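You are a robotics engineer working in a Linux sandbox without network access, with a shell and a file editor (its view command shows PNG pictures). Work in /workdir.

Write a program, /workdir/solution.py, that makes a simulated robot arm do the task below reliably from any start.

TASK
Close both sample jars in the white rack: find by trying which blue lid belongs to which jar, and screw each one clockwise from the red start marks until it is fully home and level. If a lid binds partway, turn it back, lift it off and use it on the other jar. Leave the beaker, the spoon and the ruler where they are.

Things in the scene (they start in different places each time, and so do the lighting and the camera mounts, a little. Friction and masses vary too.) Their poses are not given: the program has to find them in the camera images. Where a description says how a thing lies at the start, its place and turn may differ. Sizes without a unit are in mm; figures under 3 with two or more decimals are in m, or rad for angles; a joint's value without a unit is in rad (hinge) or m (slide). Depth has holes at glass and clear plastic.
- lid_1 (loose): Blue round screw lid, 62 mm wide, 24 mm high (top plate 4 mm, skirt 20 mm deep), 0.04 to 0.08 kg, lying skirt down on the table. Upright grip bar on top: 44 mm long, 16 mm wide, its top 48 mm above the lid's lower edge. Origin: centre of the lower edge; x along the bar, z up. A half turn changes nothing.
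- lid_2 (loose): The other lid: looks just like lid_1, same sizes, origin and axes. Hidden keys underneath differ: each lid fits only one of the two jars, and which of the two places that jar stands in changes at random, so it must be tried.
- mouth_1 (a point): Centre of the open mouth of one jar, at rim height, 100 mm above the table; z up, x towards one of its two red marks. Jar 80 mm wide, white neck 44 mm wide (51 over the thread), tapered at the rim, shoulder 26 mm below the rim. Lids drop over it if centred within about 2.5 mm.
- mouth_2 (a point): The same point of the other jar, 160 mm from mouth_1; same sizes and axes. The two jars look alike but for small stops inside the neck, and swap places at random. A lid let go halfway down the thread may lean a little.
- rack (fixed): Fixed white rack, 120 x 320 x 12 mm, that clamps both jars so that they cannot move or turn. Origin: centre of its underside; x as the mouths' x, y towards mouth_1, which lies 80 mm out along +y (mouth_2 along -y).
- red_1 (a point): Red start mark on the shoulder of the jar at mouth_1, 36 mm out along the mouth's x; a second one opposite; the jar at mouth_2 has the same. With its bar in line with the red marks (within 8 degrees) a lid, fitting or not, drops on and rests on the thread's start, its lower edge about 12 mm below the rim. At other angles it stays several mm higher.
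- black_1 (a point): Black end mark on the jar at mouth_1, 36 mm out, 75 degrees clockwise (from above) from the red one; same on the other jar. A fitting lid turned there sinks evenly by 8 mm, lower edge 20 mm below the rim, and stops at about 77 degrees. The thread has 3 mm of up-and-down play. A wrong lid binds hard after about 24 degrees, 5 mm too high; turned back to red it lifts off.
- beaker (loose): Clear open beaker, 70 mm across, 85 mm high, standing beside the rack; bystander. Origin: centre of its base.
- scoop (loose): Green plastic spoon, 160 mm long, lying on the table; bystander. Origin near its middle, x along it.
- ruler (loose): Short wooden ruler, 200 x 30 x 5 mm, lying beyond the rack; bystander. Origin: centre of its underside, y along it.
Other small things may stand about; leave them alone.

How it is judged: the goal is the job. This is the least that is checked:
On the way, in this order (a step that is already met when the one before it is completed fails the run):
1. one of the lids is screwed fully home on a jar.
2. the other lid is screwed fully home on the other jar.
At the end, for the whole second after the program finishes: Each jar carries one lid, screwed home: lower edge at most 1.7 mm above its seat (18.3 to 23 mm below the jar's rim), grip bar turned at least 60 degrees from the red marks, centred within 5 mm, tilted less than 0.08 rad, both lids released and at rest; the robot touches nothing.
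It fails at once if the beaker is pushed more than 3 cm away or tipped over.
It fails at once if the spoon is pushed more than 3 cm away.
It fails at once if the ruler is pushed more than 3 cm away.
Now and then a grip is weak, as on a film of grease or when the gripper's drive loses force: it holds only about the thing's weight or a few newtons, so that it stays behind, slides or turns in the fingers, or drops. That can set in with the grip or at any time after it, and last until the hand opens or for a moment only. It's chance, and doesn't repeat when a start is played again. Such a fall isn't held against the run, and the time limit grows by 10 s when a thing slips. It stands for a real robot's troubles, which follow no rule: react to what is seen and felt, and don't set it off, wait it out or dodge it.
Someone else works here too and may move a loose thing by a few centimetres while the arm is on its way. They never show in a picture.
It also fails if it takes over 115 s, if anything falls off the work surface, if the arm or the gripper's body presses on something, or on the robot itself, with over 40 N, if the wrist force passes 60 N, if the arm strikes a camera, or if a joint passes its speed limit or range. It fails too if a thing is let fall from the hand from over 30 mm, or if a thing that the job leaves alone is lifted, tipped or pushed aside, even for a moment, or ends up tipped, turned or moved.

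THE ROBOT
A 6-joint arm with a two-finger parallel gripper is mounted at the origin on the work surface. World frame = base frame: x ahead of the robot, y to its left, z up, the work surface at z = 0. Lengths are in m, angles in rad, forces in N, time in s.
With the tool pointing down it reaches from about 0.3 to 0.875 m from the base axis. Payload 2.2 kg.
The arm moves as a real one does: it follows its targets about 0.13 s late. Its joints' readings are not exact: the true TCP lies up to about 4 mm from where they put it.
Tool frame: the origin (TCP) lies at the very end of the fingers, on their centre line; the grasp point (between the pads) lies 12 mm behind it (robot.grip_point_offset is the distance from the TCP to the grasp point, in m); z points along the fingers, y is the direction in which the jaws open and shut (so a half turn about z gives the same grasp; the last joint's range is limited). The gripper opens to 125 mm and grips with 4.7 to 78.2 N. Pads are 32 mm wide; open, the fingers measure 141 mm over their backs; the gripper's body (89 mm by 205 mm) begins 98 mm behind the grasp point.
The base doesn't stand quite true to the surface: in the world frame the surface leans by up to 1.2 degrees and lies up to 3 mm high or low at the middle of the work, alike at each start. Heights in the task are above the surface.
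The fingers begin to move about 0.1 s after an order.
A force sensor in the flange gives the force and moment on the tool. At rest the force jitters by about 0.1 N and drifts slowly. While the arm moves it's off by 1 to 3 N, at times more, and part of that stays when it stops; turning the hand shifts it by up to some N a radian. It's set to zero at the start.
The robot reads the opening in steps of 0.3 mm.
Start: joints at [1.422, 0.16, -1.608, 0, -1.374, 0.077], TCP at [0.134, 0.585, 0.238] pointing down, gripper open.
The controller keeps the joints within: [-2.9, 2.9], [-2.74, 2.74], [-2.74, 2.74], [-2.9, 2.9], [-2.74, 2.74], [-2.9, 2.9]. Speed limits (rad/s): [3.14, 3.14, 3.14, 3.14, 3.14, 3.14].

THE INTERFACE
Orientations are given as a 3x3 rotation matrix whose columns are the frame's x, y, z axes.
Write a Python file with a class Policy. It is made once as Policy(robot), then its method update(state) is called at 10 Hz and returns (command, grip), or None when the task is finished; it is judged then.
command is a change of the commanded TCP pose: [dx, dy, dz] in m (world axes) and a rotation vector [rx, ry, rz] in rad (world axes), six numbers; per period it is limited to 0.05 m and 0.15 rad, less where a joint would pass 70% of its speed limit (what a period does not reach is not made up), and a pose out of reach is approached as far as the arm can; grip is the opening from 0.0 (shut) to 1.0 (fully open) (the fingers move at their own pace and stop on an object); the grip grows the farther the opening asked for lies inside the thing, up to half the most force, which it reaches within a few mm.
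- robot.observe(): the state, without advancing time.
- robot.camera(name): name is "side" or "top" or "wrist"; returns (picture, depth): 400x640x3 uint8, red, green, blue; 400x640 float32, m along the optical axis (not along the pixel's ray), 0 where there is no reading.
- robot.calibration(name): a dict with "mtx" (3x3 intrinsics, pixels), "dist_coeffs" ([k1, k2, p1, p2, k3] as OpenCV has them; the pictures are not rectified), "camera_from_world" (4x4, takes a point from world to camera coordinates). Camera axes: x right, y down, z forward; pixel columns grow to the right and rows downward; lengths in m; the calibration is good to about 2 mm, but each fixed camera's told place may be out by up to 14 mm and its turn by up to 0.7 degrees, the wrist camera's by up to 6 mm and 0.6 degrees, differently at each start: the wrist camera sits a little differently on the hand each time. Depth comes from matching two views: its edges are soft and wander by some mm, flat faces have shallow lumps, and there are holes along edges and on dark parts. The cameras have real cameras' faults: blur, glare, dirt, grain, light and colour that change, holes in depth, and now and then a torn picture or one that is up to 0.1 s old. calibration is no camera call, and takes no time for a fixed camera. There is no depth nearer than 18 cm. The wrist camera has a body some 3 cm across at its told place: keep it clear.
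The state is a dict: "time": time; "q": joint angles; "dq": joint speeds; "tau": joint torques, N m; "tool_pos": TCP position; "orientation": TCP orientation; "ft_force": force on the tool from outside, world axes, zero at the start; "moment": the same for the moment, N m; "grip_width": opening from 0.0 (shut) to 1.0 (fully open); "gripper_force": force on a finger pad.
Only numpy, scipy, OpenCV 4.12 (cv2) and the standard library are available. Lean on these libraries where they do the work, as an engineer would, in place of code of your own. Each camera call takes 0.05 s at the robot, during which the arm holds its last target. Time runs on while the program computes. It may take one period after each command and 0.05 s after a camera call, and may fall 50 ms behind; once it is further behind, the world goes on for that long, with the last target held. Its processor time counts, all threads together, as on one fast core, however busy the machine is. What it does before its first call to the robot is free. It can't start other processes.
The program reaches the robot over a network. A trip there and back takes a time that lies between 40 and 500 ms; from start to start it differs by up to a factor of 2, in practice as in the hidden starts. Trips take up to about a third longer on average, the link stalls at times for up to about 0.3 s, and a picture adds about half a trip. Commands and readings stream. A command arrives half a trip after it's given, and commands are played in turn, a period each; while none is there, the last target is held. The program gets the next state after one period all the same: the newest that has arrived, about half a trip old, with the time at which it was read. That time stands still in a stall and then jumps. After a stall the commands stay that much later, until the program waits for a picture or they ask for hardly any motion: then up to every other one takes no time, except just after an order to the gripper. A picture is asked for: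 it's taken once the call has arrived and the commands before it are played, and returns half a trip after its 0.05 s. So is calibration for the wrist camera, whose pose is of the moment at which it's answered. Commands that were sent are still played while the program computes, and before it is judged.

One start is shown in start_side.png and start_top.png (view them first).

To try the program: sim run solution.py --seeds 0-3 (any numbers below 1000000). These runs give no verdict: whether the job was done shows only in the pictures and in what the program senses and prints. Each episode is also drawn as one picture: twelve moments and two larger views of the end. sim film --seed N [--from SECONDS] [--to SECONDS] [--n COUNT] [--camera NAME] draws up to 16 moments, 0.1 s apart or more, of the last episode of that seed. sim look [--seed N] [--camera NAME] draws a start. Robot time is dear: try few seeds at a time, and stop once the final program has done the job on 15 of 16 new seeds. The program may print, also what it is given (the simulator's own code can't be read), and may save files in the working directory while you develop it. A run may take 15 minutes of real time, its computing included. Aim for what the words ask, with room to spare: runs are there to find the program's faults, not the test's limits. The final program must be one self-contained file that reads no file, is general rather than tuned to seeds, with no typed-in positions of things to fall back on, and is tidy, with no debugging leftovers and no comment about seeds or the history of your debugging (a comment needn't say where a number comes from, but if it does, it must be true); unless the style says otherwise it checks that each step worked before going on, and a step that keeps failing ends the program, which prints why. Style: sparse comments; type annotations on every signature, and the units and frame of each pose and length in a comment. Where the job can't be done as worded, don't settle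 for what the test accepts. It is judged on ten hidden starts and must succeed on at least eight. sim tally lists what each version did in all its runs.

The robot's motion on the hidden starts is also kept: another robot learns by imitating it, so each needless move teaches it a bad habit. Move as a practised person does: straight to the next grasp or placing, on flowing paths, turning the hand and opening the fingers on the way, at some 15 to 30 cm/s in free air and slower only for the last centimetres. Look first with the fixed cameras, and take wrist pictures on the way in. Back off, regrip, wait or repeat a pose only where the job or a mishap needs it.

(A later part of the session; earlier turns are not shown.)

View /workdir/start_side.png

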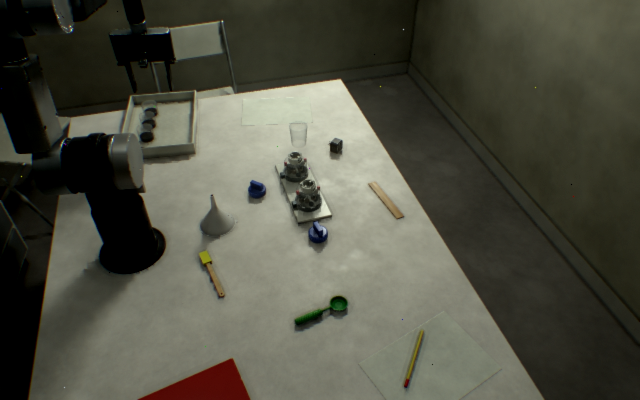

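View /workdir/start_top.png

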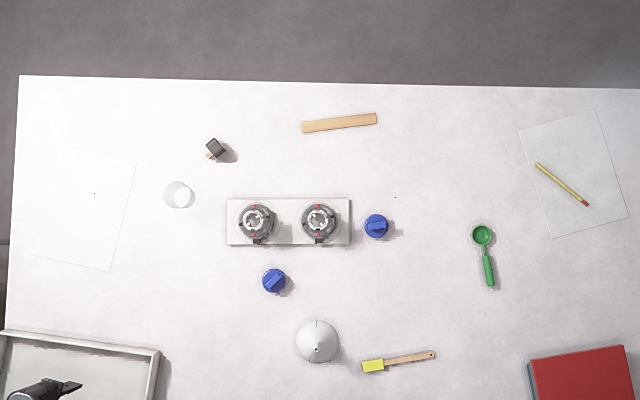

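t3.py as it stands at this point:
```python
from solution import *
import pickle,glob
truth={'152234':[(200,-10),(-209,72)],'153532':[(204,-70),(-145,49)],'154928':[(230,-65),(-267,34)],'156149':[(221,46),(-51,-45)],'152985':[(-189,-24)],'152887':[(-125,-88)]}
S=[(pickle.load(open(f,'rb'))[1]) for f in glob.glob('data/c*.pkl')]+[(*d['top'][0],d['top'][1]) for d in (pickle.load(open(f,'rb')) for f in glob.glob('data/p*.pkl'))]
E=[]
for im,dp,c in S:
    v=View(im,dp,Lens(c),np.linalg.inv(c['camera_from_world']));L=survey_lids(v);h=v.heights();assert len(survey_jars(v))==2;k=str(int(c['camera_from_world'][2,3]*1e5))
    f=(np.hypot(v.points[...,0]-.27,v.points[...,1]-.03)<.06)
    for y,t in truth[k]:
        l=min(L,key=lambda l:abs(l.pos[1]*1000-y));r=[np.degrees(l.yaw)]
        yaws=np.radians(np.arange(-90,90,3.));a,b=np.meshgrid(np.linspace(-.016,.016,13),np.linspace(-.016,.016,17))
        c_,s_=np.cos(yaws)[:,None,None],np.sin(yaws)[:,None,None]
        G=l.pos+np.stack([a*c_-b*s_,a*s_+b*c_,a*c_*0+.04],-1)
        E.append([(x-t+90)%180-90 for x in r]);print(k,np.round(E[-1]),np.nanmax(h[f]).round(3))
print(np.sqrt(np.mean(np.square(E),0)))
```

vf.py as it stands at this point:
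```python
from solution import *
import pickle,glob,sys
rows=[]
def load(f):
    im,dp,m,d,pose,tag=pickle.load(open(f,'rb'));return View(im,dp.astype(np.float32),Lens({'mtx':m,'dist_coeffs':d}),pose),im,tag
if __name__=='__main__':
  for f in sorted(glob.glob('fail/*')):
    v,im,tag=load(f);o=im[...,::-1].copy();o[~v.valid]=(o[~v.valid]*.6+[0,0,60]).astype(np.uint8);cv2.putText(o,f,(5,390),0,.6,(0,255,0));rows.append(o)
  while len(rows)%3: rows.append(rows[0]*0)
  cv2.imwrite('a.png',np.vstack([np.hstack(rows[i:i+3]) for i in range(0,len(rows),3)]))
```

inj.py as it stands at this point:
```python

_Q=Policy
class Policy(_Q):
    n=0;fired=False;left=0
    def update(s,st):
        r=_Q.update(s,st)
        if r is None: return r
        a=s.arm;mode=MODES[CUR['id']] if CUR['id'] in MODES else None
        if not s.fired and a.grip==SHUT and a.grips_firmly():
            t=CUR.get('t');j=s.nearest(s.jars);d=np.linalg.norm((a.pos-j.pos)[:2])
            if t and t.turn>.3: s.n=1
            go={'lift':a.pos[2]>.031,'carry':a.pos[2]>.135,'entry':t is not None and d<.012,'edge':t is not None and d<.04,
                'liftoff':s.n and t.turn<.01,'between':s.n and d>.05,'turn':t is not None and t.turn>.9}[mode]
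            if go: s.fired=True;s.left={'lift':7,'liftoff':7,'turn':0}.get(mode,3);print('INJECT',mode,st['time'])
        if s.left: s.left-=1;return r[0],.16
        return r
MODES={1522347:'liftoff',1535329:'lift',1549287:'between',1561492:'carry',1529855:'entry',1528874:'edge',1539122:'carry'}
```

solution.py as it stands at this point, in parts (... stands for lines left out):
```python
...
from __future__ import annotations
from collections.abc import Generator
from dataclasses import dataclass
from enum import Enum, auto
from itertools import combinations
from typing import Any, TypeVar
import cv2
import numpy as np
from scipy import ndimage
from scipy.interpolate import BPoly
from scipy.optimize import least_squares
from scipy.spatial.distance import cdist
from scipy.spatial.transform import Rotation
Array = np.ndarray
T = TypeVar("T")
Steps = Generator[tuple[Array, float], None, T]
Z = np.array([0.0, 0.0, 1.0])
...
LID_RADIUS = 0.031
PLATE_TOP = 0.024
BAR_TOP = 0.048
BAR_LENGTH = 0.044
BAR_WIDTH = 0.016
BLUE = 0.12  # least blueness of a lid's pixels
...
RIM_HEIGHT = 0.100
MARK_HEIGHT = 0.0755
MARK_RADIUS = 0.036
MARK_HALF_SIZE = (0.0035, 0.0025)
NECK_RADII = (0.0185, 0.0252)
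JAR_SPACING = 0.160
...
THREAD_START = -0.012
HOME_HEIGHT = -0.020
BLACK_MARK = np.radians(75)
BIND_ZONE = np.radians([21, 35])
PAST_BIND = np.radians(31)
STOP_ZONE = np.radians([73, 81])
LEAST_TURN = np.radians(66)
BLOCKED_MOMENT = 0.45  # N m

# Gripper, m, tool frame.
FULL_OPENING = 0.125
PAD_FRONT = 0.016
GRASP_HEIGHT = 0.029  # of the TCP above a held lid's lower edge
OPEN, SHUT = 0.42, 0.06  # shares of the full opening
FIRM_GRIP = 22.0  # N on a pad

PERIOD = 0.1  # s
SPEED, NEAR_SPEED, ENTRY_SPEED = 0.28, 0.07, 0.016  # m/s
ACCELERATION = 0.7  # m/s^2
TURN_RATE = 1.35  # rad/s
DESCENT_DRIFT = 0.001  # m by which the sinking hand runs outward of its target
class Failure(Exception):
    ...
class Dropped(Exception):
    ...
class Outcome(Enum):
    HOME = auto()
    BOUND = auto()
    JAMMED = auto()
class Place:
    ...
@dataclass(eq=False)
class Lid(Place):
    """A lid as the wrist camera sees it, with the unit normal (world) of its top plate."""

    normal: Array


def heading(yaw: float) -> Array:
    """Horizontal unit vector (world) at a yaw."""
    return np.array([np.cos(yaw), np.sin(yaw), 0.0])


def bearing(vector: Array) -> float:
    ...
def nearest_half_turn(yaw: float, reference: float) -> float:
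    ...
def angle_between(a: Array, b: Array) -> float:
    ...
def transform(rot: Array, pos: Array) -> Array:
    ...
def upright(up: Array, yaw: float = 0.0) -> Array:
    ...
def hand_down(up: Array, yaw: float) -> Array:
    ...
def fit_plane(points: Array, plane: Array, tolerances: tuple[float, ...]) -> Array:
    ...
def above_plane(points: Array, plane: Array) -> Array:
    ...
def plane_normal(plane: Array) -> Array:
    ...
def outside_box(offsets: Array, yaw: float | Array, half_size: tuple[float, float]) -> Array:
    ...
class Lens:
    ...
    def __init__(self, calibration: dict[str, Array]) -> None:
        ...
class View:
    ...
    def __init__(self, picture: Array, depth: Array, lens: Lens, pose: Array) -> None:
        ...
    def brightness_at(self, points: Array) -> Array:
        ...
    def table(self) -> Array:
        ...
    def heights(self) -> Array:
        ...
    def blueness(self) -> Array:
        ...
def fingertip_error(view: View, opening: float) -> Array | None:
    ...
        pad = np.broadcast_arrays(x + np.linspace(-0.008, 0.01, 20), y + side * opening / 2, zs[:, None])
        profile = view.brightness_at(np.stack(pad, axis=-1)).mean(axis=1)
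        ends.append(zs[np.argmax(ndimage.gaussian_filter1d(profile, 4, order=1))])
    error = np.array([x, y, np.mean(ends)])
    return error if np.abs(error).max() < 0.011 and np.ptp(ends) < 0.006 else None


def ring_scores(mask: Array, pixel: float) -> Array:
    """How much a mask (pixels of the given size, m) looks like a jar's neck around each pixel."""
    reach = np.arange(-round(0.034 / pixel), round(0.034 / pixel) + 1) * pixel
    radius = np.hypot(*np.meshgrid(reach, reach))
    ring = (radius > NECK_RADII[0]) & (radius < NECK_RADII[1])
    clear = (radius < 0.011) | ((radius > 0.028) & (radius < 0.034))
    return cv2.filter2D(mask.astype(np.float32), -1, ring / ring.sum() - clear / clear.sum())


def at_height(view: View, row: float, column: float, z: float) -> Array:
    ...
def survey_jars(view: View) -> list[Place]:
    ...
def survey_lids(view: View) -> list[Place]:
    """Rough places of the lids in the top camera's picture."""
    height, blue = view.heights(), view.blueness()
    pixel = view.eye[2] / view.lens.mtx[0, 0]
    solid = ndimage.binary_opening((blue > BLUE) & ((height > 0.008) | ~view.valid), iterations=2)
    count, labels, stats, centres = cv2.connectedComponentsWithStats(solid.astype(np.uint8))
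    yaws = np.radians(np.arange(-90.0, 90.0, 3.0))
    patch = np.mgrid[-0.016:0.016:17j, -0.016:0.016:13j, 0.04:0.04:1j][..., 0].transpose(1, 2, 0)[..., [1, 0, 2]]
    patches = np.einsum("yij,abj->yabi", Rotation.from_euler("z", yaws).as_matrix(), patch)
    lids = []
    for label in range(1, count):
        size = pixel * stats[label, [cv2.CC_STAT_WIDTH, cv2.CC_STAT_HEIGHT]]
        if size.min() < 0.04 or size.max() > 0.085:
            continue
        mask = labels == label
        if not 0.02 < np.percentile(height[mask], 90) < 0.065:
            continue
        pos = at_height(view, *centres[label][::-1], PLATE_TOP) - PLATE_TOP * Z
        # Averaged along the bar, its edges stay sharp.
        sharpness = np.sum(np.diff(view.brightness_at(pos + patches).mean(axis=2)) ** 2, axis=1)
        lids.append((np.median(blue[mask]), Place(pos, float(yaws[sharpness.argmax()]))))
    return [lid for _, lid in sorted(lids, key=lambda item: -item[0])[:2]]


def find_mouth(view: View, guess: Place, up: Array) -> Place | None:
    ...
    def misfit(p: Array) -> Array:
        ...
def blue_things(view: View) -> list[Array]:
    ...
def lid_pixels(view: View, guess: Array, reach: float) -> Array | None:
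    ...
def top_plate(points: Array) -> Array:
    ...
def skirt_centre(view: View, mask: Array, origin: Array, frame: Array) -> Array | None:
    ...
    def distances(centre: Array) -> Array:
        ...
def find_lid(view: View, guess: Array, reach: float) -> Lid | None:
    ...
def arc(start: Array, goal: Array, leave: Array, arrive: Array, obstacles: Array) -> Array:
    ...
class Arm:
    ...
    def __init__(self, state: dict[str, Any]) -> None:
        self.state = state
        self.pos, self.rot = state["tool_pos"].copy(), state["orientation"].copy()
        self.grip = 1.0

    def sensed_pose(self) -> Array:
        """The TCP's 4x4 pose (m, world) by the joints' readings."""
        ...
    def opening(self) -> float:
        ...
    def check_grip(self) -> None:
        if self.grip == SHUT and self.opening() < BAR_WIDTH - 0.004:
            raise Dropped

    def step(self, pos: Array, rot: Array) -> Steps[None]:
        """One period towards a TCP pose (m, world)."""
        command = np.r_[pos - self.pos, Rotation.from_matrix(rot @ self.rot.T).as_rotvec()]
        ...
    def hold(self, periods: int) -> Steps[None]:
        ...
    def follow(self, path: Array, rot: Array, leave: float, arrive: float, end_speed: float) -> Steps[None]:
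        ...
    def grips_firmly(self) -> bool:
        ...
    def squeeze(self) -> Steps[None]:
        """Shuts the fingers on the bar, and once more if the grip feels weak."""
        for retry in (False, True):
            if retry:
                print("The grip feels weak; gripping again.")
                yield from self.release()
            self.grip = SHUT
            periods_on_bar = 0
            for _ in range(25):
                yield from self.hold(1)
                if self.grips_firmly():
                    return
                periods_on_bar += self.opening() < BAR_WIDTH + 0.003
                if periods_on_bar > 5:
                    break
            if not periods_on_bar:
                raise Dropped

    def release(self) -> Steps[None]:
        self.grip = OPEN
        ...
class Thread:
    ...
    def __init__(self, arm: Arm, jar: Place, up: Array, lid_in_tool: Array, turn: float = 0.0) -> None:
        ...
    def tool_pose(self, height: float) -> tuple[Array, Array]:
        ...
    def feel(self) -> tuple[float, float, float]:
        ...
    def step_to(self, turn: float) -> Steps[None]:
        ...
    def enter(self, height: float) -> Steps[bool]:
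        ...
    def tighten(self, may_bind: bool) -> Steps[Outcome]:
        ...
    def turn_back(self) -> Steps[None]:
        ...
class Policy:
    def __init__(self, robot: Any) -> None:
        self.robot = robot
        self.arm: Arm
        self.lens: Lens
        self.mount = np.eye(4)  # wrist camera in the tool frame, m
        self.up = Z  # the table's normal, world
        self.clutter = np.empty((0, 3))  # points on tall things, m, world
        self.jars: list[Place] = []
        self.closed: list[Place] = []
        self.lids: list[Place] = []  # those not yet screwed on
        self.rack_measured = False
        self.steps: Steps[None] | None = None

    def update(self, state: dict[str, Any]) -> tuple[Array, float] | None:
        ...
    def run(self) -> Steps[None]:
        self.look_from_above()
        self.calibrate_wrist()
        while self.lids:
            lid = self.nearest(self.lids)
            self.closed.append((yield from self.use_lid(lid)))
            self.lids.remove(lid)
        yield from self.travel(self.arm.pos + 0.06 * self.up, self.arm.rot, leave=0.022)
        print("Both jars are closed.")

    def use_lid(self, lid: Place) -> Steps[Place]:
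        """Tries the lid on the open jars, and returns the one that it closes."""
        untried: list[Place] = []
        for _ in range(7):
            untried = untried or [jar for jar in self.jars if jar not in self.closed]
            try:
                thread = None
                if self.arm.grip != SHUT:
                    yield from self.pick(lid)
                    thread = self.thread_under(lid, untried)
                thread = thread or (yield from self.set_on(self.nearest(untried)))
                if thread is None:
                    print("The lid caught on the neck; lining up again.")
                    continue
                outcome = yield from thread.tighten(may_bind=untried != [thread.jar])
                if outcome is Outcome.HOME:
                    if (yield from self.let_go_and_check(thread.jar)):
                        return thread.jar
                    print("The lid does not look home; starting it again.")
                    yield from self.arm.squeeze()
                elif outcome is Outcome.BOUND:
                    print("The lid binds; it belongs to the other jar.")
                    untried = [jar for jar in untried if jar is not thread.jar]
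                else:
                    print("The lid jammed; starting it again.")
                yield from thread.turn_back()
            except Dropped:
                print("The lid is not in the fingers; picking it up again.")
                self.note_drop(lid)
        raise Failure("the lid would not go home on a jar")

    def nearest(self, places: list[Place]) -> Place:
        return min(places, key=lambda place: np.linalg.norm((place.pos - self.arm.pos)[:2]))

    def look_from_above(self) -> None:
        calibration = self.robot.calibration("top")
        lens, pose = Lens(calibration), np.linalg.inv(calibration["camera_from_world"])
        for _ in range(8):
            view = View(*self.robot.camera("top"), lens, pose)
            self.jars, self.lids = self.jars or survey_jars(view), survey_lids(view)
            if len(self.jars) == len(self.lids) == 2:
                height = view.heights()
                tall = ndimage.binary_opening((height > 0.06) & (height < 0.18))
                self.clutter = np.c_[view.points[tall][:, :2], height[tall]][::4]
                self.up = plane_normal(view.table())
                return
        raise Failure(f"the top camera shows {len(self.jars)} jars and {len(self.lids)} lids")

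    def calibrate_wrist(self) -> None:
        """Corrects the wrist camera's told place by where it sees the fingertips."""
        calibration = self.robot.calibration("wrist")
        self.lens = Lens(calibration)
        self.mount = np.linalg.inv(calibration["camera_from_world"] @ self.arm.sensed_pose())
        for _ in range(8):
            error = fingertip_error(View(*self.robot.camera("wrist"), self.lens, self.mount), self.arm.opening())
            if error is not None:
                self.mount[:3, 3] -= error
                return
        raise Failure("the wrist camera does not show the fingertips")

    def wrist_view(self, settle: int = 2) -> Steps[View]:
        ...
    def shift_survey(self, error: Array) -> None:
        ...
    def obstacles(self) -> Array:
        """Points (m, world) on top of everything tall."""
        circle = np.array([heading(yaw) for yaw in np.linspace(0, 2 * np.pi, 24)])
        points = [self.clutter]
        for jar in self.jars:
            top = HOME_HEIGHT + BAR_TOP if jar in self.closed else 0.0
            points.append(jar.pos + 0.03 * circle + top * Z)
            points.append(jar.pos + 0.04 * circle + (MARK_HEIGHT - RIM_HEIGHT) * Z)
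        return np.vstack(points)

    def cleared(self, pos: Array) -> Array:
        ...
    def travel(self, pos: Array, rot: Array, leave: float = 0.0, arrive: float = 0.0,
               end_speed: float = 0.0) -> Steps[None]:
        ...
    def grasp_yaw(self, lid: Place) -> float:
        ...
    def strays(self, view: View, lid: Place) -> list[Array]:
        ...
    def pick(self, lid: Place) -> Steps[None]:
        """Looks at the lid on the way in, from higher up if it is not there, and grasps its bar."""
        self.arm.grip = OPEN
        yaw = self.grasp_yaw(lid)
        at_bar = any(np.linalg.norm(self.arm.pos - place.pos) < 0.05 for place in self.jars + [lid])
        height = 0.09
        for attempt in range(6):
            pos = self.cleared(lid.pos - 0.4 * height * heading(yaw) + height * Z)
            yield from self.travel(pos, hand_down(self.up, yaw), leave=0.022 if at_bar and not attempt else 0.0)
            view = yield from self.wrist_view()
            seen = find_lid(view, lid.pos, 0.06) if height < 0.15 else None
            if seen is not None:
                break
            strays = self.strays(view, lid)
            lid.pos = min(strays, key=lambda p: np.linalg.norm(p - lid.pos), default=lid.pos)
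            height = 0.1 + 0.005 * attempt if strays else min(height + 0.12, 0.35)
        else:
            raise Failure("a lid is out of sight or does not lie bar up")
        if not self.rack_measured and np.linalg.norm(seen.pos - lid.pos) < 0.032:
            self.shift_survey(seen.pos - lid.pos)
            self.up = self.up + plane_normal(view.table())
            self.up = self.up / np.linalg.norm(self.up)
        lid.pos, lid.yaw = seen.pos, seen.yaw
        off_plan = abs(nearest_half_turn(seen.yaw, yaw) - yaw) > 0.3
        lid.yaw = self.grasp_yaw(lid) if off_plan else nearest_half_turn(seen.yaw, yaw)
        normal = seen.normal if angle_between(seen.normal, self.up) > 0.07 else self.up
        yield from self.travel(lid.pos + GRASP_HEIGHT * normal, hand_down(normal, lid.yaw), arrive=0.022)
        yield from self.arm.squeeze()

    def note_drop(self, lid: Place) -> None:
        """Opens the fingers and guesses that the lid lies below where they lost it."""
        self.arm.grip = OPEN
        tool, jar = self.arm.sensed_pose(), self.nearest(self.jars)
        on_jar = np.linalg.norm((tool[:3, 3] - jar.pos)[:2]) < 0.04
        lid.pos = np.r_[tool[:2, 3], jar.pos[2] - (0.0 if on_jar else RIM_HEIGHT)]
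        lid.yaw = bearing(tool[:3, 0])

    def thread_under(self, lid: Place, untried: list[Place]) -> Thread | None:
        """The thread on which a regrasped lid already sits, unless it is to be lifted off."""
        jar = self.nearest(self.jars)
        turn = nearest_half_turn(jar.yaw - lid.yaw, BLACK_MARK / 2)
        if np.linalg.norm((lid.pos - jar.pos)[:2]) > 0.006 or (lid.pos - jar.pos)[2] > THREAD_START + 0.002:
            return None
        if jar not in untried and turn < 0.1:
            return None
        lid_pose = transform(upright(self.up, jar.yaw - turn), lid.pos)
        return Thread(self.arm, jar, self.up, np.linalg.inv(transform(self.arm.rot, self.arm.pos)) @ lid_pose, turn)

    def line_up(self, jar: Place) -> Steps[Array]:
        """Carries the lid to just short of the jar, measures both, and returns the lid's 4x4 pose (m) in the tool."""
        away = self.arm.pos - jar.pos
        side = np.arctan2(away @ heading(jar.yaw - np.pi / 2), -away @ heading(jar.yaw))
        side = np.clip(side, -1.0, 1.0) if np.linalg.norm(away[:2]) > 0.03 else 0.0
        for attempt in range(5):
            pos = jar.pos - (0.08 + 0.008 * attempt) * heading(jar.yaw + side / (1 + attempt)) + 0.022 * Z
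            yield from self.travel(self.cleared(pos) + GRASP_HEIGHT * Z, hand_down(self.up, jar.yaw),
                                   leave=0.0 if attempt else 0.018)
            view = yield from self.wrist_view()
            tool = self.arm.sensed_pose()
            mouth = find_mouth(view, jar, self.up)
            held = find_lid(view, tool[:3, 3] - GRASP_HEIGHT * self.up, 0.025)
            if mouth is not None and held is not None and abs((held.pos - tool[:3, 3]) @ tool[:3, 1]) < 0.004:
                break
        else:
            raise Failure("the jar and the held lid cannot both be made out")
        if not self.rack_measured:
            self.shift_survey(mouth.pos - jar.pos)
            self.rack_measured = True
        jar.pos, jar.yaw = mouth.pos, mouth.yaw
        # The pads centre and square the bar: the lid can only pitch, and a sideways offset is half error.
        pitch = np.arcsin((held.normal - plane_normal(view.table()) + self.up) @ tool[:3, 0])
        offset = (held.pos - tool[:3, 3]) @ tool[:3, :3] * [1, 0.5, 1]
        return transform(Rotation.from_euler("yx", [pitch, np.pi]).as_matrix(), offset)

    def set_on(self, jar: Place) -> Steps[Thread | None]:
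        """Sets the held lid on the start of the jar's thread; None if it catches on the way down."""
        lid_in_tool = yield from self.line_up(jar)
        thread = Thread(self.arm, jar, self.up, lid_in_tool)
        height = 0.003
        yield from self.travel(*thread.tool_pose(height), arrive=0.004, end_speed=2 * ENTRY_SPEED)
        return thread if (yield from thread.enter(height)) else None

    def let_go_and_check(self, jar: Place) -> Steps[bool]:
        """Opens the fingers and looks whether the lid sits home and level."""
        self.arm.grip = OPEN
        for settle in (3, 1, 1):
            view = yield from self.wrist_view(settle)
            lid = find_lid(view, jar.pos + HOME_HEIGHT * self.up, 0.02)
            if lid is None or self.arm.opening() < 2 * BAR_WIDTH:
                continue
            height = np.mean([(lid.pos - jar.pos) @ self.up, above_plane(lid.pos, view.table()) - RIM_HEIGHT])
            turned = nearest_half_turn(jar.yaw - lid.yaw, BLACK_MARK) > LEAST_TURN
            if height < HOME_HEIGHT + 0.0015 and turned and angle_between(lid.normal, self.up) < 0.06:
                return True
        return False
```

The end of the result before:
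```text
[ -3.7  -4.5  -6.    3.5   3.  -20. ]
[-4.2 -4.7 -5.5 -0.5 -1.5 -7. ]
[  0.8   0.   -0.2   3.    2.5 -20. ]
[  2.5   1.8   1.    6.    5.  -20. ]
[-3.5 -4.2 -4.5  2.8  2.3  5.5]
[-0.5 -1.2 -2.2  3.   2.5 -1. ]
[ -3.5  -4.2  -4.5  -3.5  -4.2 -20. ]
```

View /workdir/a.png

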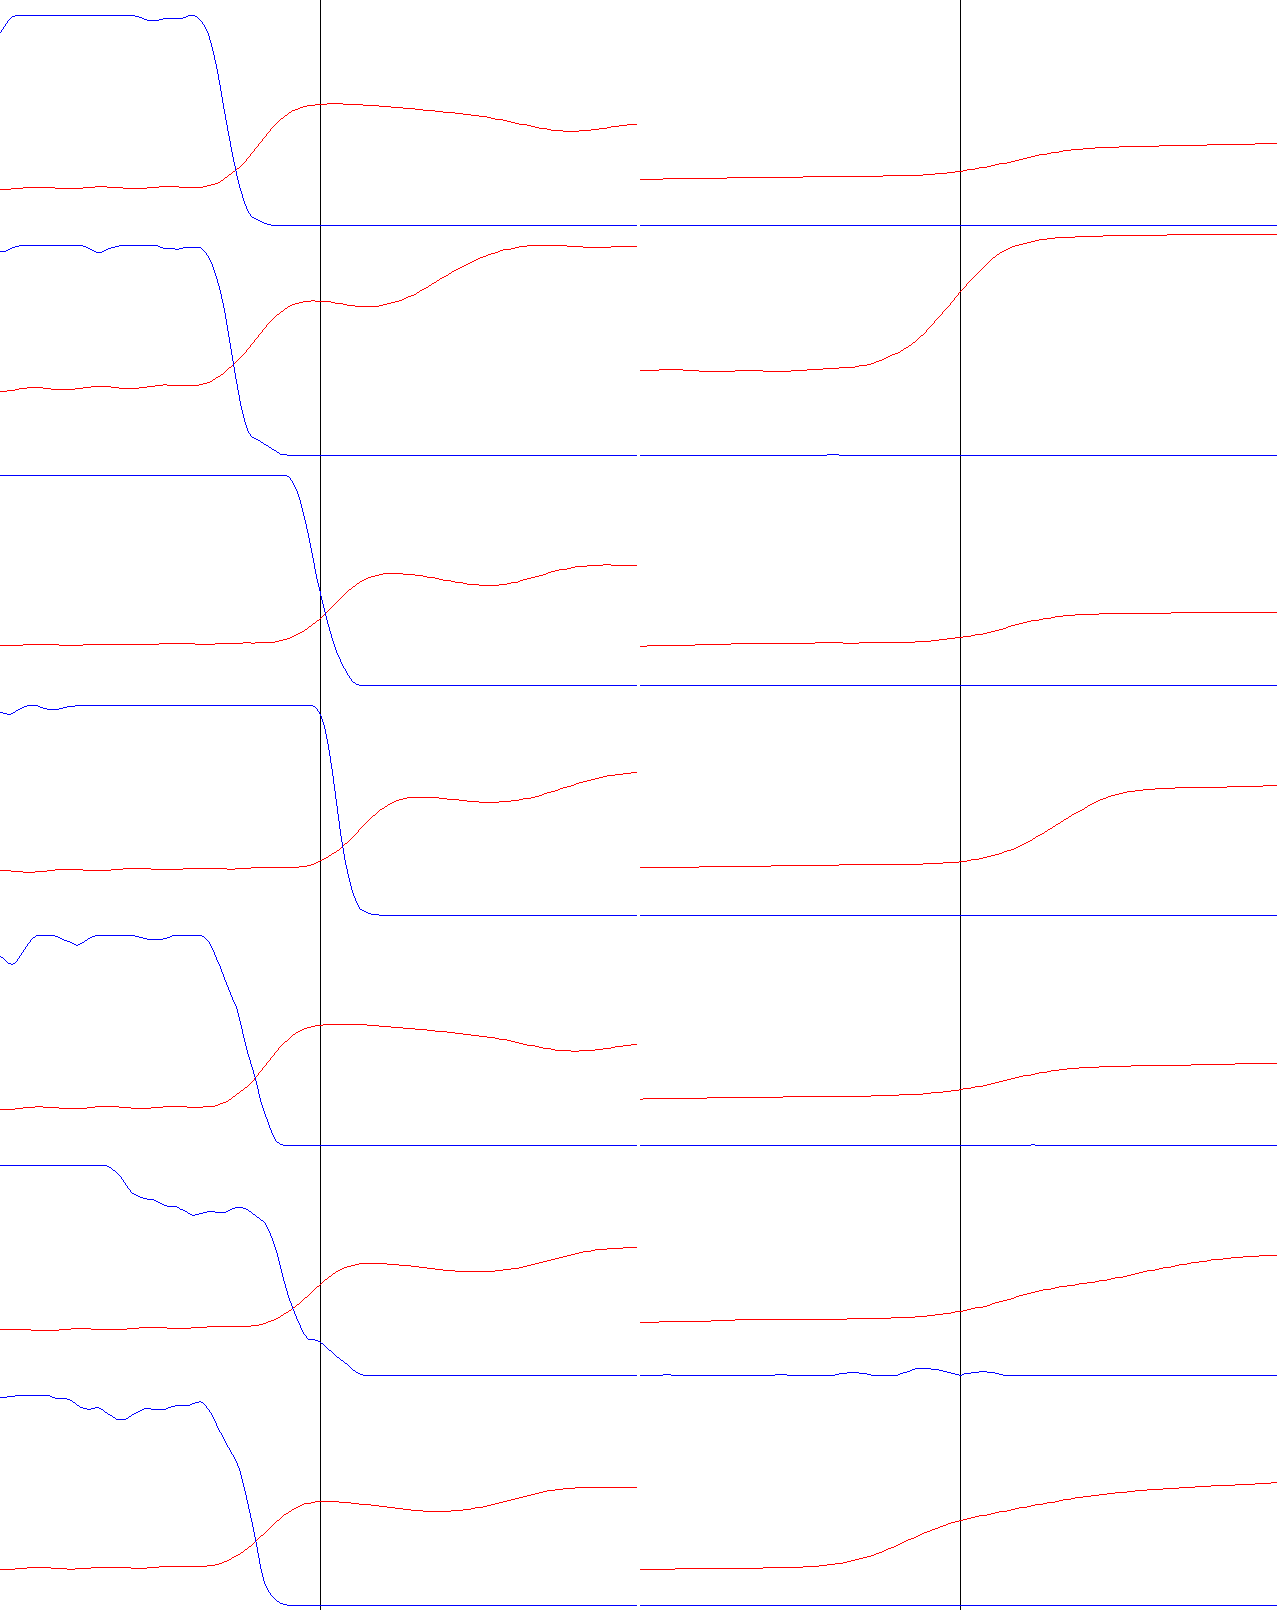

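```bash
cd /workdir; python3 - <<'E'
s=open('solution.py').read()
def rep(a,b):
    global s
    assert s.count(a)==1,a
    s=s.replace(a,b)
a=s.index("    ends = []\n");b=s.index("def ring_scores")
s=s[:a]+'''    pad = np.broadcast_arrays(x + np.linspace(-0.008, 0.01, 20), y - opening / 2, zs[:, None])
    profile = np.log1p(view.brightness_at(np.stack(pad, axis=-1)).mean(axis=1))
    error = np.array([x, y, zs[np.argmax(ndimage.gaussian_filter1d(profile, 4, order=1))]])
    return error if np.abs(error).max() < 0.011 else None


'''+s[b:]
rep("GRASP_HEIGHT = 0.029","GRASP_HEIGHT = 0.0305")
rep('''        self.grip = 1.0

''','''        self.grip = 1.0
        self.last_held = self.sensed_pose()  # 4x4, where the bar was last felt between the pads

''')
rep('''            raise Dropped

    def step(''','''            raise Dropped
        if abs(self.opening() - BAR_WIDTH) < 0.002:
            self.last_held = self.sensed_pose()

    def step(''')
rep("        self.rack_measured = False\n","        self.rack_measured = False\n        self.lid_astray = False  # a dropped lid may lie on top of a jar\n")
rep("if jar in self.closed else 0.0\n","if jar in self.closed else BAR_TOP * self.lid_astray\n")
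rep("if not self.rack_measured and np.linalg","if not (self.rack_measured or self.lid_astray) and np.linalg")
rep("        lid.pos, lid.yaw = seen.pos, seen.yaw\n","        lid.pos, lid.yaw, self.lid_astray = seen.pos, seen.yaw, False\n")
rep('''        self.arm.grip = OPEN
        tool, jar = self.arm.sensed_pose(), self.nearest(self.jars)
''','''        self.arm.grip, self.lid_astray = OPEN, True
        tool = self.arm.last_held
        jar = nearest(self.jars, tool[:3, 3])
''')
rep('''    def nearest(self, places: list[Place]) -> Place:
        return min(places, key=lambda place: np.linalg.norm((place.pos - self.arm.pos)[:2]))

''','')
rep('''def heading(yaw''','''def nearest(places: list[Place], pos: Array) -> Place:
    """The place closest to a point (m, world), seen from above."""
    return min(places, key=lambda place: np.linalg.norm((place.pos - pos)[:2]))


def heading(yaw''')
rep("self.nearest(self.lids)","nearest(self.lids, self.arm.pos)");rep("self.nearest(untried)","nearest(untried, self.arm.pos)");rep("self.nearest(self.jars)","nearest(self.jars, lid.pos)")
rep("""        for _ in range(8):
            error = finger""","""        for _ in range(4):
            error = finger""")
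rep('''raise Failure("the wrist camera does not show the fingertips")''','''print("The fingertips cannot be made out; going on with the wrist camera's told place.")''')
rep("""    patch = np.mgrid[-0.016:0.016:17j, -0.016:0.016:13j, 0.04:0.04:1j][..., 0].transpose(1, 2, 0)[..., [1, 0, 2]]
""","""    along, across = np.meshgrid(np.linspace(-0.016, 0.016, 13), np.linspace(-0.016, 0.016, 17))
    patch = np.dstack([along, across, np.full_like(along, 0.04)])
""")
open('solution.py','w').write(s)
E
python3 t3.py | tail -1; rm fail/*
sed -i 's/s.nearest(s.jars)/nearest(s.jars,a.pos)/; s/^MODES=.*/MODES={1522347:"liftoff",1535329:"entry",1549287:"between",1561492:"half"}/; s/s.n and d>.05/s.n and .05<d and a.pos[2]>.14/' inj.py
python3 - <<'E'
s=open('/workdir/inj.py').read()
s=s.replace("'turn':t is not None","'half':False,'turn':t is not None").replace("        if s.left:","        t=CUR.get('t')\n        if mode=='half' and not s.fired and t and t.turn>.85: s.fired=True;s.left=0;a.check_grip=lambda:(delattr(a,'check_grip'),(_ for _ in ()).throw(Dropped()));print('INJECT half')\n        if s.left:")
open('/workdir/inj.py','w').write(s)
E
cat solution.py dbg.py inj.py > dev.py; sim run dev.py --seeds 0-3 | cut -c1-170
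```

```text
[1.92353841]
seed 0: ran (38.74 s, 0.25 s of it while the program computed)
  peaks (forces smoothed over 0.04 s; joint_speed as a share of its limit): {'wrist_N': 14.41, 'joint_speed': 0.39}
  printed:
    3.6 lid [405.2 199.3  -3.6] d [-7.8 -1.  -3.6] h -0.0 dyaw 2 tilt 0.6
    10.1 BOUND hold [-2.2 -0.6 31.3] pitch 0.2 xy@rim [0.4 0.1] F@10 [ 0.7 -0.3 -0.1] Fmax [1.7 4.8 3.4] block 28.4 grip 39
    The lid binds; it belongs to the other jar.
    INJECT liftoff 10.7917
    The lid is not in the fingers; picking it up again.
    13.3 lid [541.4 114.2  87.4] d [ -2.1   2.5 -11.6] h 88.0 dyaw 4 tilt 26.1
    The lid is not in the fingers; picking it up again.
    16.9 lid [541.2 114.7  86.8] d [ -4.7 -17.4 -12.2] h 88.0 dyaw 0 tilt 26.1
    24.5 HOME hold [-1.3 -0.2 33.5] pitch 0.2 xy@rim [0.4 0.3] F@10 [-0.3  0.5  0.4] Fmax [ 9.9 10.  14.4] block 77.2 grip 39
    25.2 lid [504.3 -44.2  77.7] d [ 0.5 -1.9  1.3] h 80.1 dyaw 4 tilt 0.6
    27.3 lid [ 477.  -215.3   -3.4] d [ 3.  -5.4 -3.4] h -0.0 dyaw 1 tilt 0.8
    35.9 HOME hold [ 0.  -0.7 31.2] pitch 0.2 xy@rim [ 0.3 -0.2] F@10 [-1.4  0.   0.4] Fmax [10.   7.3  9.6] block 78.6 grip 39
    36.5 lid [542.7 111.9  78.7] d [ 1.1 -0.4  0.8] h 80.1 dyaw 4 tilt 0.7
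    Both jars are closed.
    id 1522347
seed 1: ran (15.61 s, 0.21 s of it while the program computed)
  peaks (forces smoothed over 0.04 s; joint_speed as a share of its limit): {'wrist_N': 32.93, 'joint_speed': 0.4}
  printed:
    4.0 lid [505.3 185.2  -1.5] d [ 14.3 -19.4  -1.5] h -0.1 dyaw 1 tilt 1.2
    INJECT entry 8.1667
    The lid caught on the neck; lining up again.
    10.8 lid NONE 1535329
    11.6 lid NONE 1535329
    12.5 lid NONE 1535329
    13.4 lid NONE 1535329
    14.2 lid NONE 1535329
    Stopped: the jar and the held lid cannot both be made out.
    id 1535329
seed 2: ran (20.91 s, 0.1 s of it while the program computed)
  peaks (forces smoothed over 0.04 s; joint_speed as a share of its limit): {'wrist_N': 6.45, 'joint_speed': 0.57}; upsets: ['lid_1 was moved 19 mm at 3.0 s']
  printed:
    3.9 lid [459.3 219.8  -1.8] d [  6.5 -12.7  -1.8] h -0.0 dyaw -1 tilt 0.3
    10.7 BOUND hold [-0.1 -0.7 30.9] pitch 0.3 xy@rim [0.4 0.2] F@10 [ 0.6 -0.5  0.6] Fmax [1.  1.5 2.9] block 26.7 grip 39
    The lid binds; it belongs to the other jar.
    INJECT between 12.1417
    The lid is not in the fingers; picking it up again.
    14.5 lid NONE 1549287
    16.1 lid NONE 1549287
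    17.0 lid NONE 1549287
    17.8 lid NONE 1549287
    18.6 lid NONE 1549287
    19.5 lid NONE 1549287
    Stopped: a lid is out of sight or does not lie bar up.
    id 1549287
seed 3: ran (28.34 s, 0.28 s of it while the program computed)
  peaks (forces smoothed over 0.04 s; joint_speed as a share of its limit): {'wrist_N': 18.83, 'joint_speed': 0.44}; upsets: ['lid_1 was moved 25 mm at 3.2 s']
  printed:
    3.6 lid [370.4 230.2  -4.4] d [ 3.6 11.7 -4.4] h 0.1 dyaw -1 tilt 0.3
    INJECT half
    The lid is not in the fingers; picking it up again.
    12.5 lid [658.9 118.6  82.8] d [ -0.7   1.3 -17.9] h 82.9 dyaw -16 tilt 6.1
    15.4 HOME hold [-0.   0.  30.5] pitch 0.1 xy@rim [ 0.9 -0.6] F@10 [-0.2  0.3  1.1] Fmax [ 3.9  1.  16.8] block 75.3 grip 39
    16.1 lid [660.  117.3  80.7] d [ 1.  -1.3 -0. ] h 81.2 dyaw 9 tilt 0.2
    18.3 lid [488.6 -16.9  -3. ] d [-14.7  23.1  -3. ] h 0.2 dyaw 2 tilt 0.9
    25.5 HOME hold [-0.7 -0.7 30.6] pitch 0.7 xy@rim [0.2 0. ] F@10 [ 1.4 -0.9 -0.3] Fmax [3.2 1.2 9. ] block 77.0 grip 39
    26.1 lid [666.4 -42.   80.6] d [ 0.5 -0.1 -0.1] h 81.0 dyaw -3 tilt 0.8
    Both jars are closed.
    id 1561492
seed 0 drawn, picture: /workdir/pics/film_39_0.png
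seed 1 drawn, picture: /workdir/pics/film_39_1.png
seed 2 drawn, picture: /workdir/pics/film_39_2.png
seed 3 drawn, picture: /workdir/pics/film_39_3.png
4 run
```

```bash
cd /workdir; python3 vf.py
```

View /workdir/a.png

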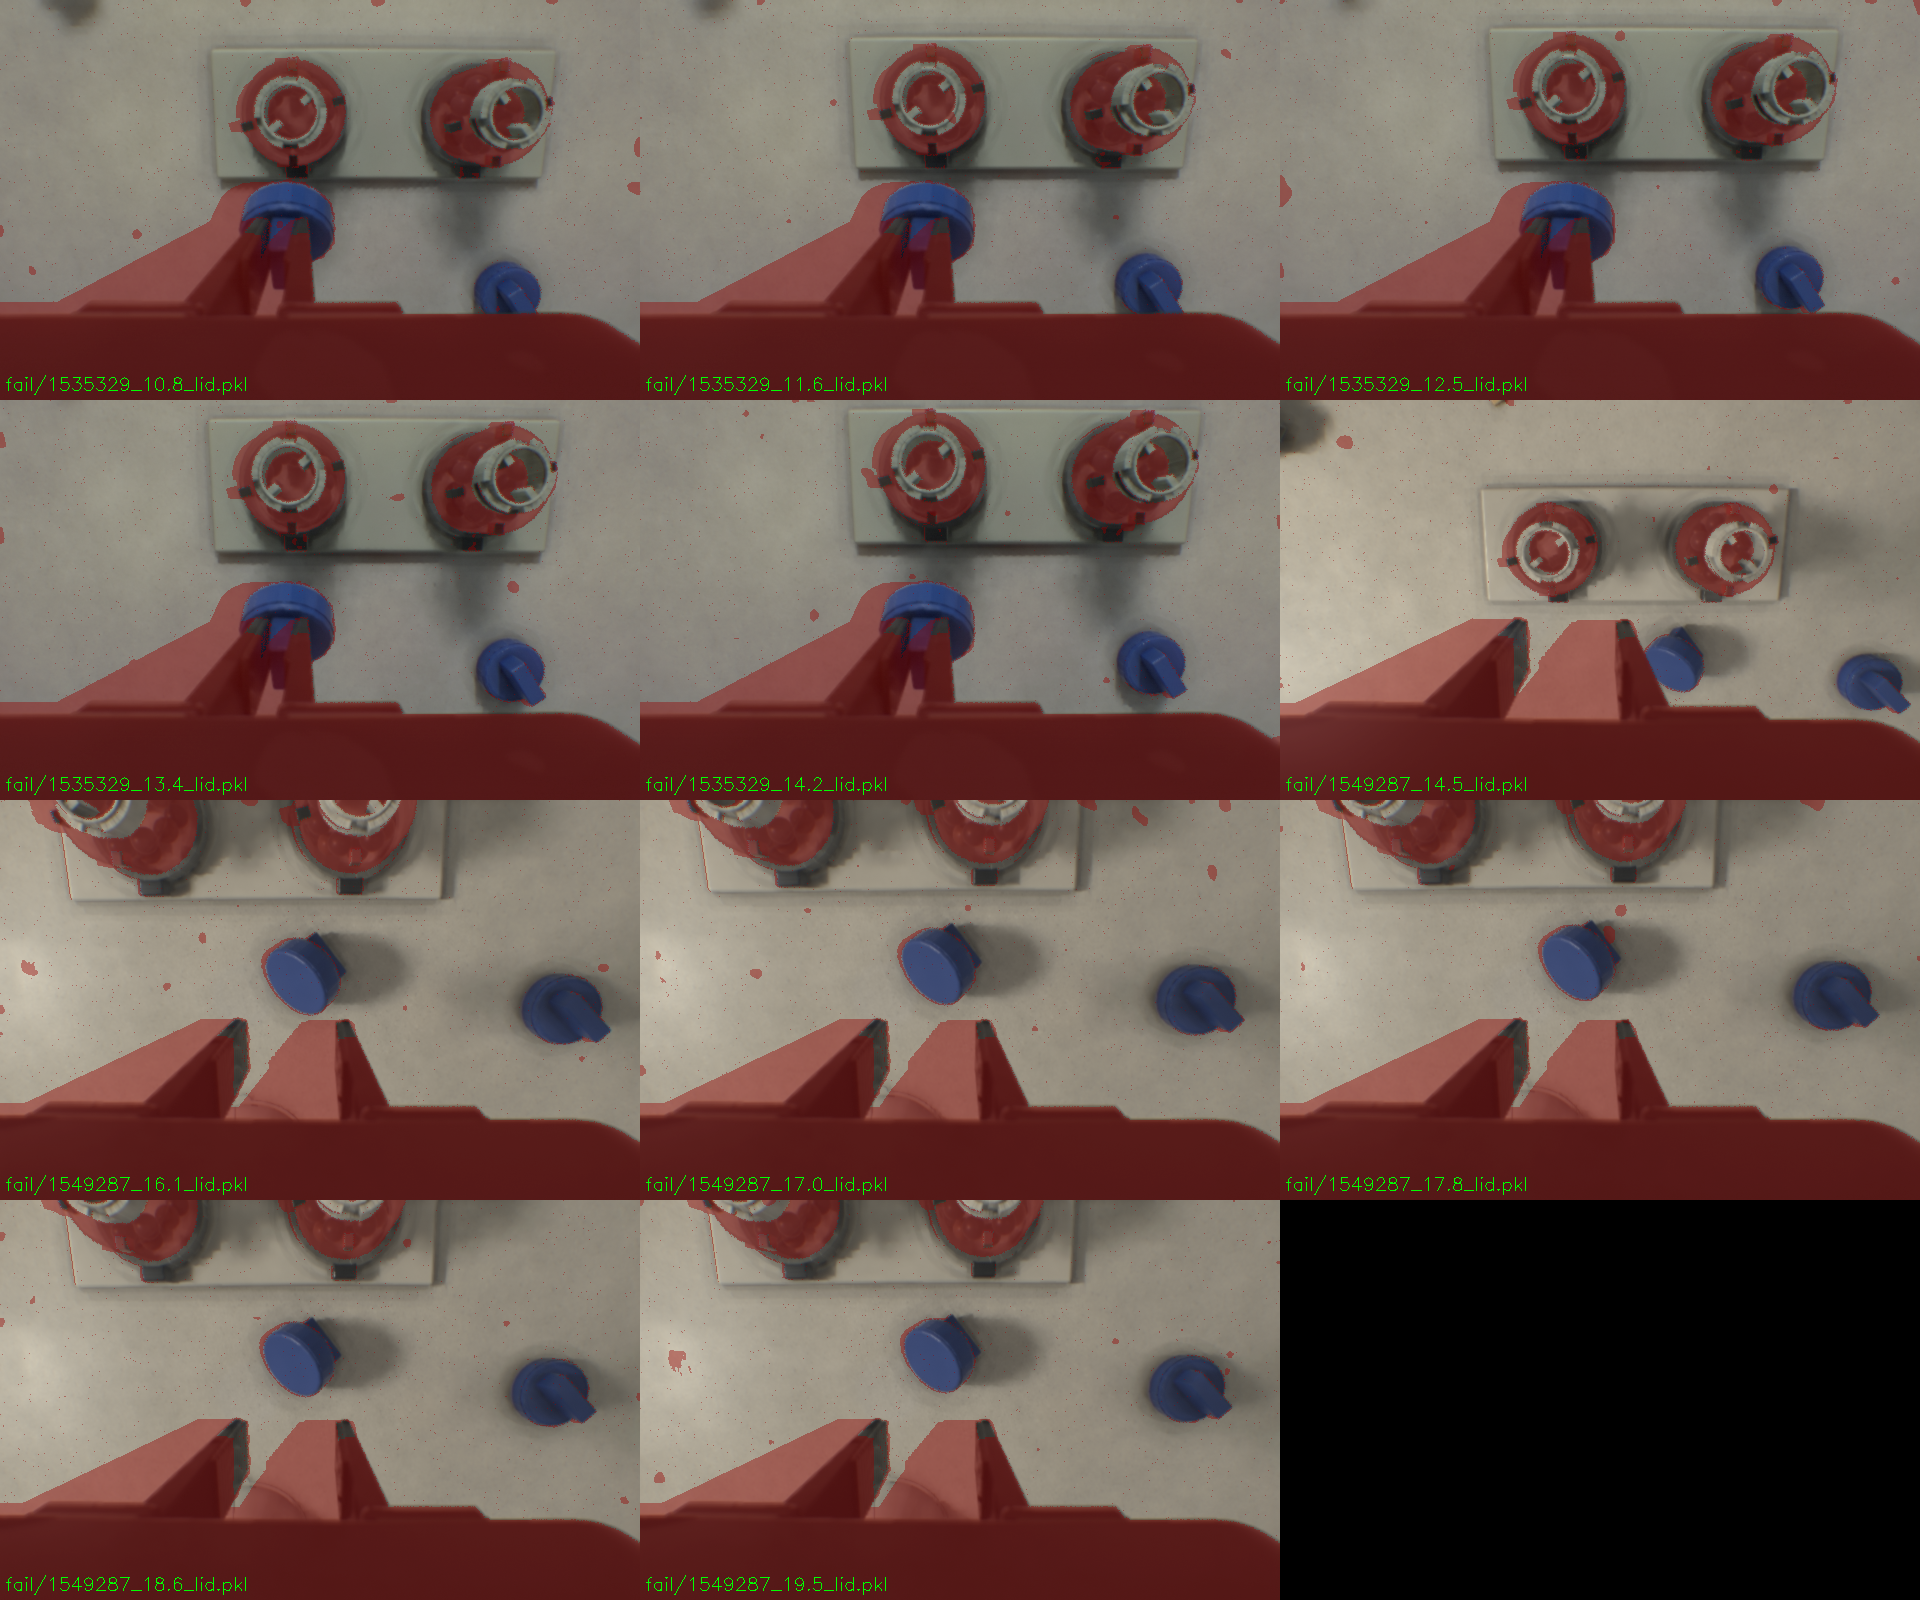

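```bash
cd /workdir; python3 - <<'E'
s=open('solution.py').read()
def rep(a,b):
    global s
    assert s.count(a)==1,a
    s=s.replace(a,b)
a=s.index("    def line_up(");b=s.index("    def let_go_and_check")
s=s[:a]+'''    def lid_in_tool(self, view: View) -> Array | None:
        """The held lid's 4x4 pose (m) in the tool frame; None unless it sits well in the fingers."""
        tool = self.arm.sensed_pose()
        held = find_lid(view, tool[:3, 3] - GRASP_HEIGHT * self.up, 0.025)
        if held is None:
            return None
        # The pads centre and square the bar: the lid can only pitch, and a sideways offset is half error.
        pitch = np.arcsin((held.normal - plane_normal(view.table()) + self.up) @ tool[:3, 0])
        offset = (held.pos - tool[:3, 3]) @ tool[:3, :3] * [1, 0.5, 1]
        if abs(pitch) > 0.2 or np.any(np.abs(offset - GRASP_HEIGHT * Z) > [0.014, 0.002, 0.01]):
            return None
        return transform(Rotation.from_euler("yx", [pitch, np.pi]).as_matrix(), offset)

    def line_up(self, jar: Place) -> Steps[Array | None]:
        """Carries the lid to just short of the jar and measures both; returns what lid_in_tool finds."""
        away = self.arm.pos - jar.pos
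        side = np.arctan2(away @ heading(jar.yaw - np.pi / 2), -away @ heading(jar.yaw))
        side = np.clip(side, -1.0, 1.0) if np.linalg.norm(away[:2]) > 0.03 else 0.0
        for attempt in range(5):
            pos = jar.pos - (0.08 + 0.008 * attempt) * heading(jar.yaw + side / (1 + attempt)) + 0.022 * Z
            yield from self.travel(self.cleared(pos) + GRASP_HEIGHT * Z, hand_down(self.up, jar.yaw),
                                   leave=0.0 if attempt else 0.018)
            view = yield from self.wrist_view()
            mouth, lid_in_tool = find_mouth(view, jar, self.up), self.lid_in_tool(view)
            if mouth is not None and (lid_in_tool is not None or attempt):
                break
        else:
            raise Failure("the wrist camera cannot make out the jar")
        if not self.rack_measured:
            self.shift_survey(mouth.pos - jar.pos)
            self.rack_measured = True
        jar.pos, jar.yaw = mouth.pos, mouth.yaw
        return lid_in_tool

    def set_on(self, jar: Place) -> Steps[Thread | None]:
        """Sets the held lid on the start of the jar's thread; None if it catches on the way down."""
        lid_in_tool = yield from self.line_up(jar)
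        if lid_in_tool is None:
            print("The lid has shifted in the fingers; setting it down.")
            yield from self.put_down()
            raise Dropped
        thread = Thread(self.arm, jar, self.up, lid_in_tool)
        height = 0.003
        yield from self.travel(*thread.tool_pose(height), arrive=0.004, end_speed=2 * ENTRY_SPEED)
        return thread if (yield from thread.enter(height)) else None

    def put_down(self) -> Steps[None]:
        """Lowers the lid where it first lay until it touches, however it hangs, and lets go."""
        force_zero = self.arm.state["ft_force"]
        lowest = self.free_spot + GRASP_HEIGHT * self.up
        yield from self.travel(lowest + 0.03 * self.up, self.arm.rot, leave=0.01, arrive=0.02, end_speed=ENTRY_SPEED)
        while self.arm.pos[2] > lowest[2] and (self.arm.state["ft_force"] - force_zero) @ self.up < 6:
            yield from self.arm.step(self.arm.pos - ENTRY_SPEED * PERIOD * self.up, self.arm.rot)
        yield from self.arm.release()

'''+s[b:]
rep("        self.rack_measured = False\n","        self.free_spot = np.zeros(3)  # where the lid in use first lay, m, world\n        self.rack_measured = False\n")
rep("""        if not (self.rack_measured or self.lid_astray) and np.linalg""","""        if not self.lid_astray:
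            self.free_spot = seen.pos
        if not (self.rack_measured or self.lid_astray) and np.linalg""")
rep("np.linalg.norm(self.arm.pos - place.pos) < 0.05","np.linalg.norm(self.arm.pos - place.pos) < 0.07")
open('solution.py','w').write(s)
E
rm fail/*; sed -i 's/^MODES=.*/MODES={1535329:"entry",1529855:"entry"}/' inj.py
cat >> inj.py <<'E'
_lit=Policy.lid_in_tool
def lit(s,v):
    s.k=getattr(s,'k',0)+1
    return None if CUR['id']==1522347 and s.k in (3,4) or CUR['id']==1549287 and s.k<3 else _lit(s,v)
Policy.lid_in_tool=lit
E
cat solution.py dbg.py inj.py > dev.py; sim run dev.py --seeds 0-2 | cut -c1-170
```

```text
seed 0: stopped at 5.10 s: the program stopped with an error, or used up its computing time (5.1 s, 0.05 s of it while the program computed)
  peaks (forces smoothed over 0.04 s; joint_speed as a share of its limit): {'wrist_N': 2.28, 'joint_speed': 0.19}
  printed:
    Traceback (most recent call last):
      File "/workdir/dev.py", line 895, in update
        go={'lift':a.pos[2]>.031,'carry':a.pos[2]>.135,'entry':t is not None and d<.012,'edge':t is not None and d<.04,
           ~~~~~~~~~~~~~~~~~~~~~~~~~~~~~~~~~~~~~~~~~~~~~~~~~~~~~~~~~~~~~~~~~~~~~~~~~~~~~~~~~~~~~~~~~~~~~~~~~~~~~~~~~~~~
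    KeyError: None
    3.6 lid [405.2 199.3  -3.6] d [-7.8 -1.  -3.6] h -0.0 dyaw 2 tilt 0.6
seed 1: ran (46.1 s, 0.15 s of it while the program computed)
  peaks (forces smoothed over 0.04 s; joint_speed as a share of its limit): {'wrist_N': 22.75, 'joint_speed': 0.52}
  printed:
    4.0 lid [505.3 185.   -1.5] d [ 17.  -19.7  -1.5] h -0.1 dyaw 1 tilt 1.0
    INJECT entry 8.1167
    12.9 HOME hold [ 0.7 -0.2 31.7] pitch 0.9 xy@rim [0.4 0.2] F@10 [-1.6  1.8 10.5] Fmax [ 4.4  4.3 18. ] block 24.8 grip 39
    13.6 lid [660.7  84.5  86.1] d [ 1.2 -0.4  5.2] h 85.0 dyaw 8 tilt 12.9
    14.0 lid NONE 1535329
    14.4 lid [660.4  83.8  86.3] d [ 0.9 -1.   5.4] h 85.2 dyaw 5 tilt 13.5
    The lid does not look home; starting it again.
    The lid has shifted in the fingers; setting it down.
    The lid is not in the fingers; picking it up again.
    24.0 lid [506.2 185.7  -1.4] d [-1.1  0.7 -2.2] h -0.2 dyaw 0 tilt 0.2
    32.2 HOME hold [-1.8 -0.2 31.9] pitch 0.6 xy@rim [0.3 0. ] F@10 [0.7 1.1 0.2] Fmax [1.8 6.1 7.1] block 78.3 grip 39
    32.8 lid [660.7  84.5  80.9] d [ 1.1 -0.9 -0.2] h 79.9 dyaw -1 tilt 0.6
    35.7 lid [ 533.4 -167.3   -3. ] d [ 0.3 -5.  -3. ] h -0.1 dyaw 1 tilt 0.5
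    43.3 HOME hold [-0.6 -0.4 30.4] pitch 0.7 xy@rim [ 0.2 -0. ] F@10 [ 0.6  0.1 -0.4] Fmax [2.2 4.7 5.8] block 77.8 grip 39
    43.9 lid [695.7 -72.2  81.1] d [ 1.   0.2 -0.1] h 79.9 dyaw -3 tilt 0.3
    Both jars are closed.
    id 1535329
seed 2: stopped at 5.74 s: the program stopped with an error, or used up its computing time (5.74 s, 0.05 s of it while the program computed)
  peaks (forces smoothed over 0.04 s; joint_speed as a share of its limit): {'wrist_N': 1.68, 'joint_speed': 0.31}; upsets: ['lid_1 was moved 19 mm at 3.0 s']
  printed:
    Traceback (most recent call last):
      File "/workdir/dev.py", line 895, in update
        go={'lift':a.pos[2]>.031,'carry':a.pos[2]>.135,'entry':t is not None and d<.012,'edge':t is not None and d<.04,
           ~~~~~~~~~~~~~~~~~~~~~~~~~~~~~~~~~~~~~~~~~~~~~~~~~~~~~~~~~~~~~~~~~~~~~~~~~~~~~~~~~~~~~~~~~~~~~~~~~~~~~~~~~~~~
    KeyError: None
    3.9 lid [459.3 219.8  -1.8] d [  6.5 -12.7  -1.8] h -0.0 dyaw -1 tilt 0.3
seed 0 drawn, picture: /workdir/pics/film_42_0.png
seed 1 drawn, picture: /workdir/pics/film_42_1.png
seed 2 drawn, picture: /workdir/pics/film_42_2.png
3 run
```

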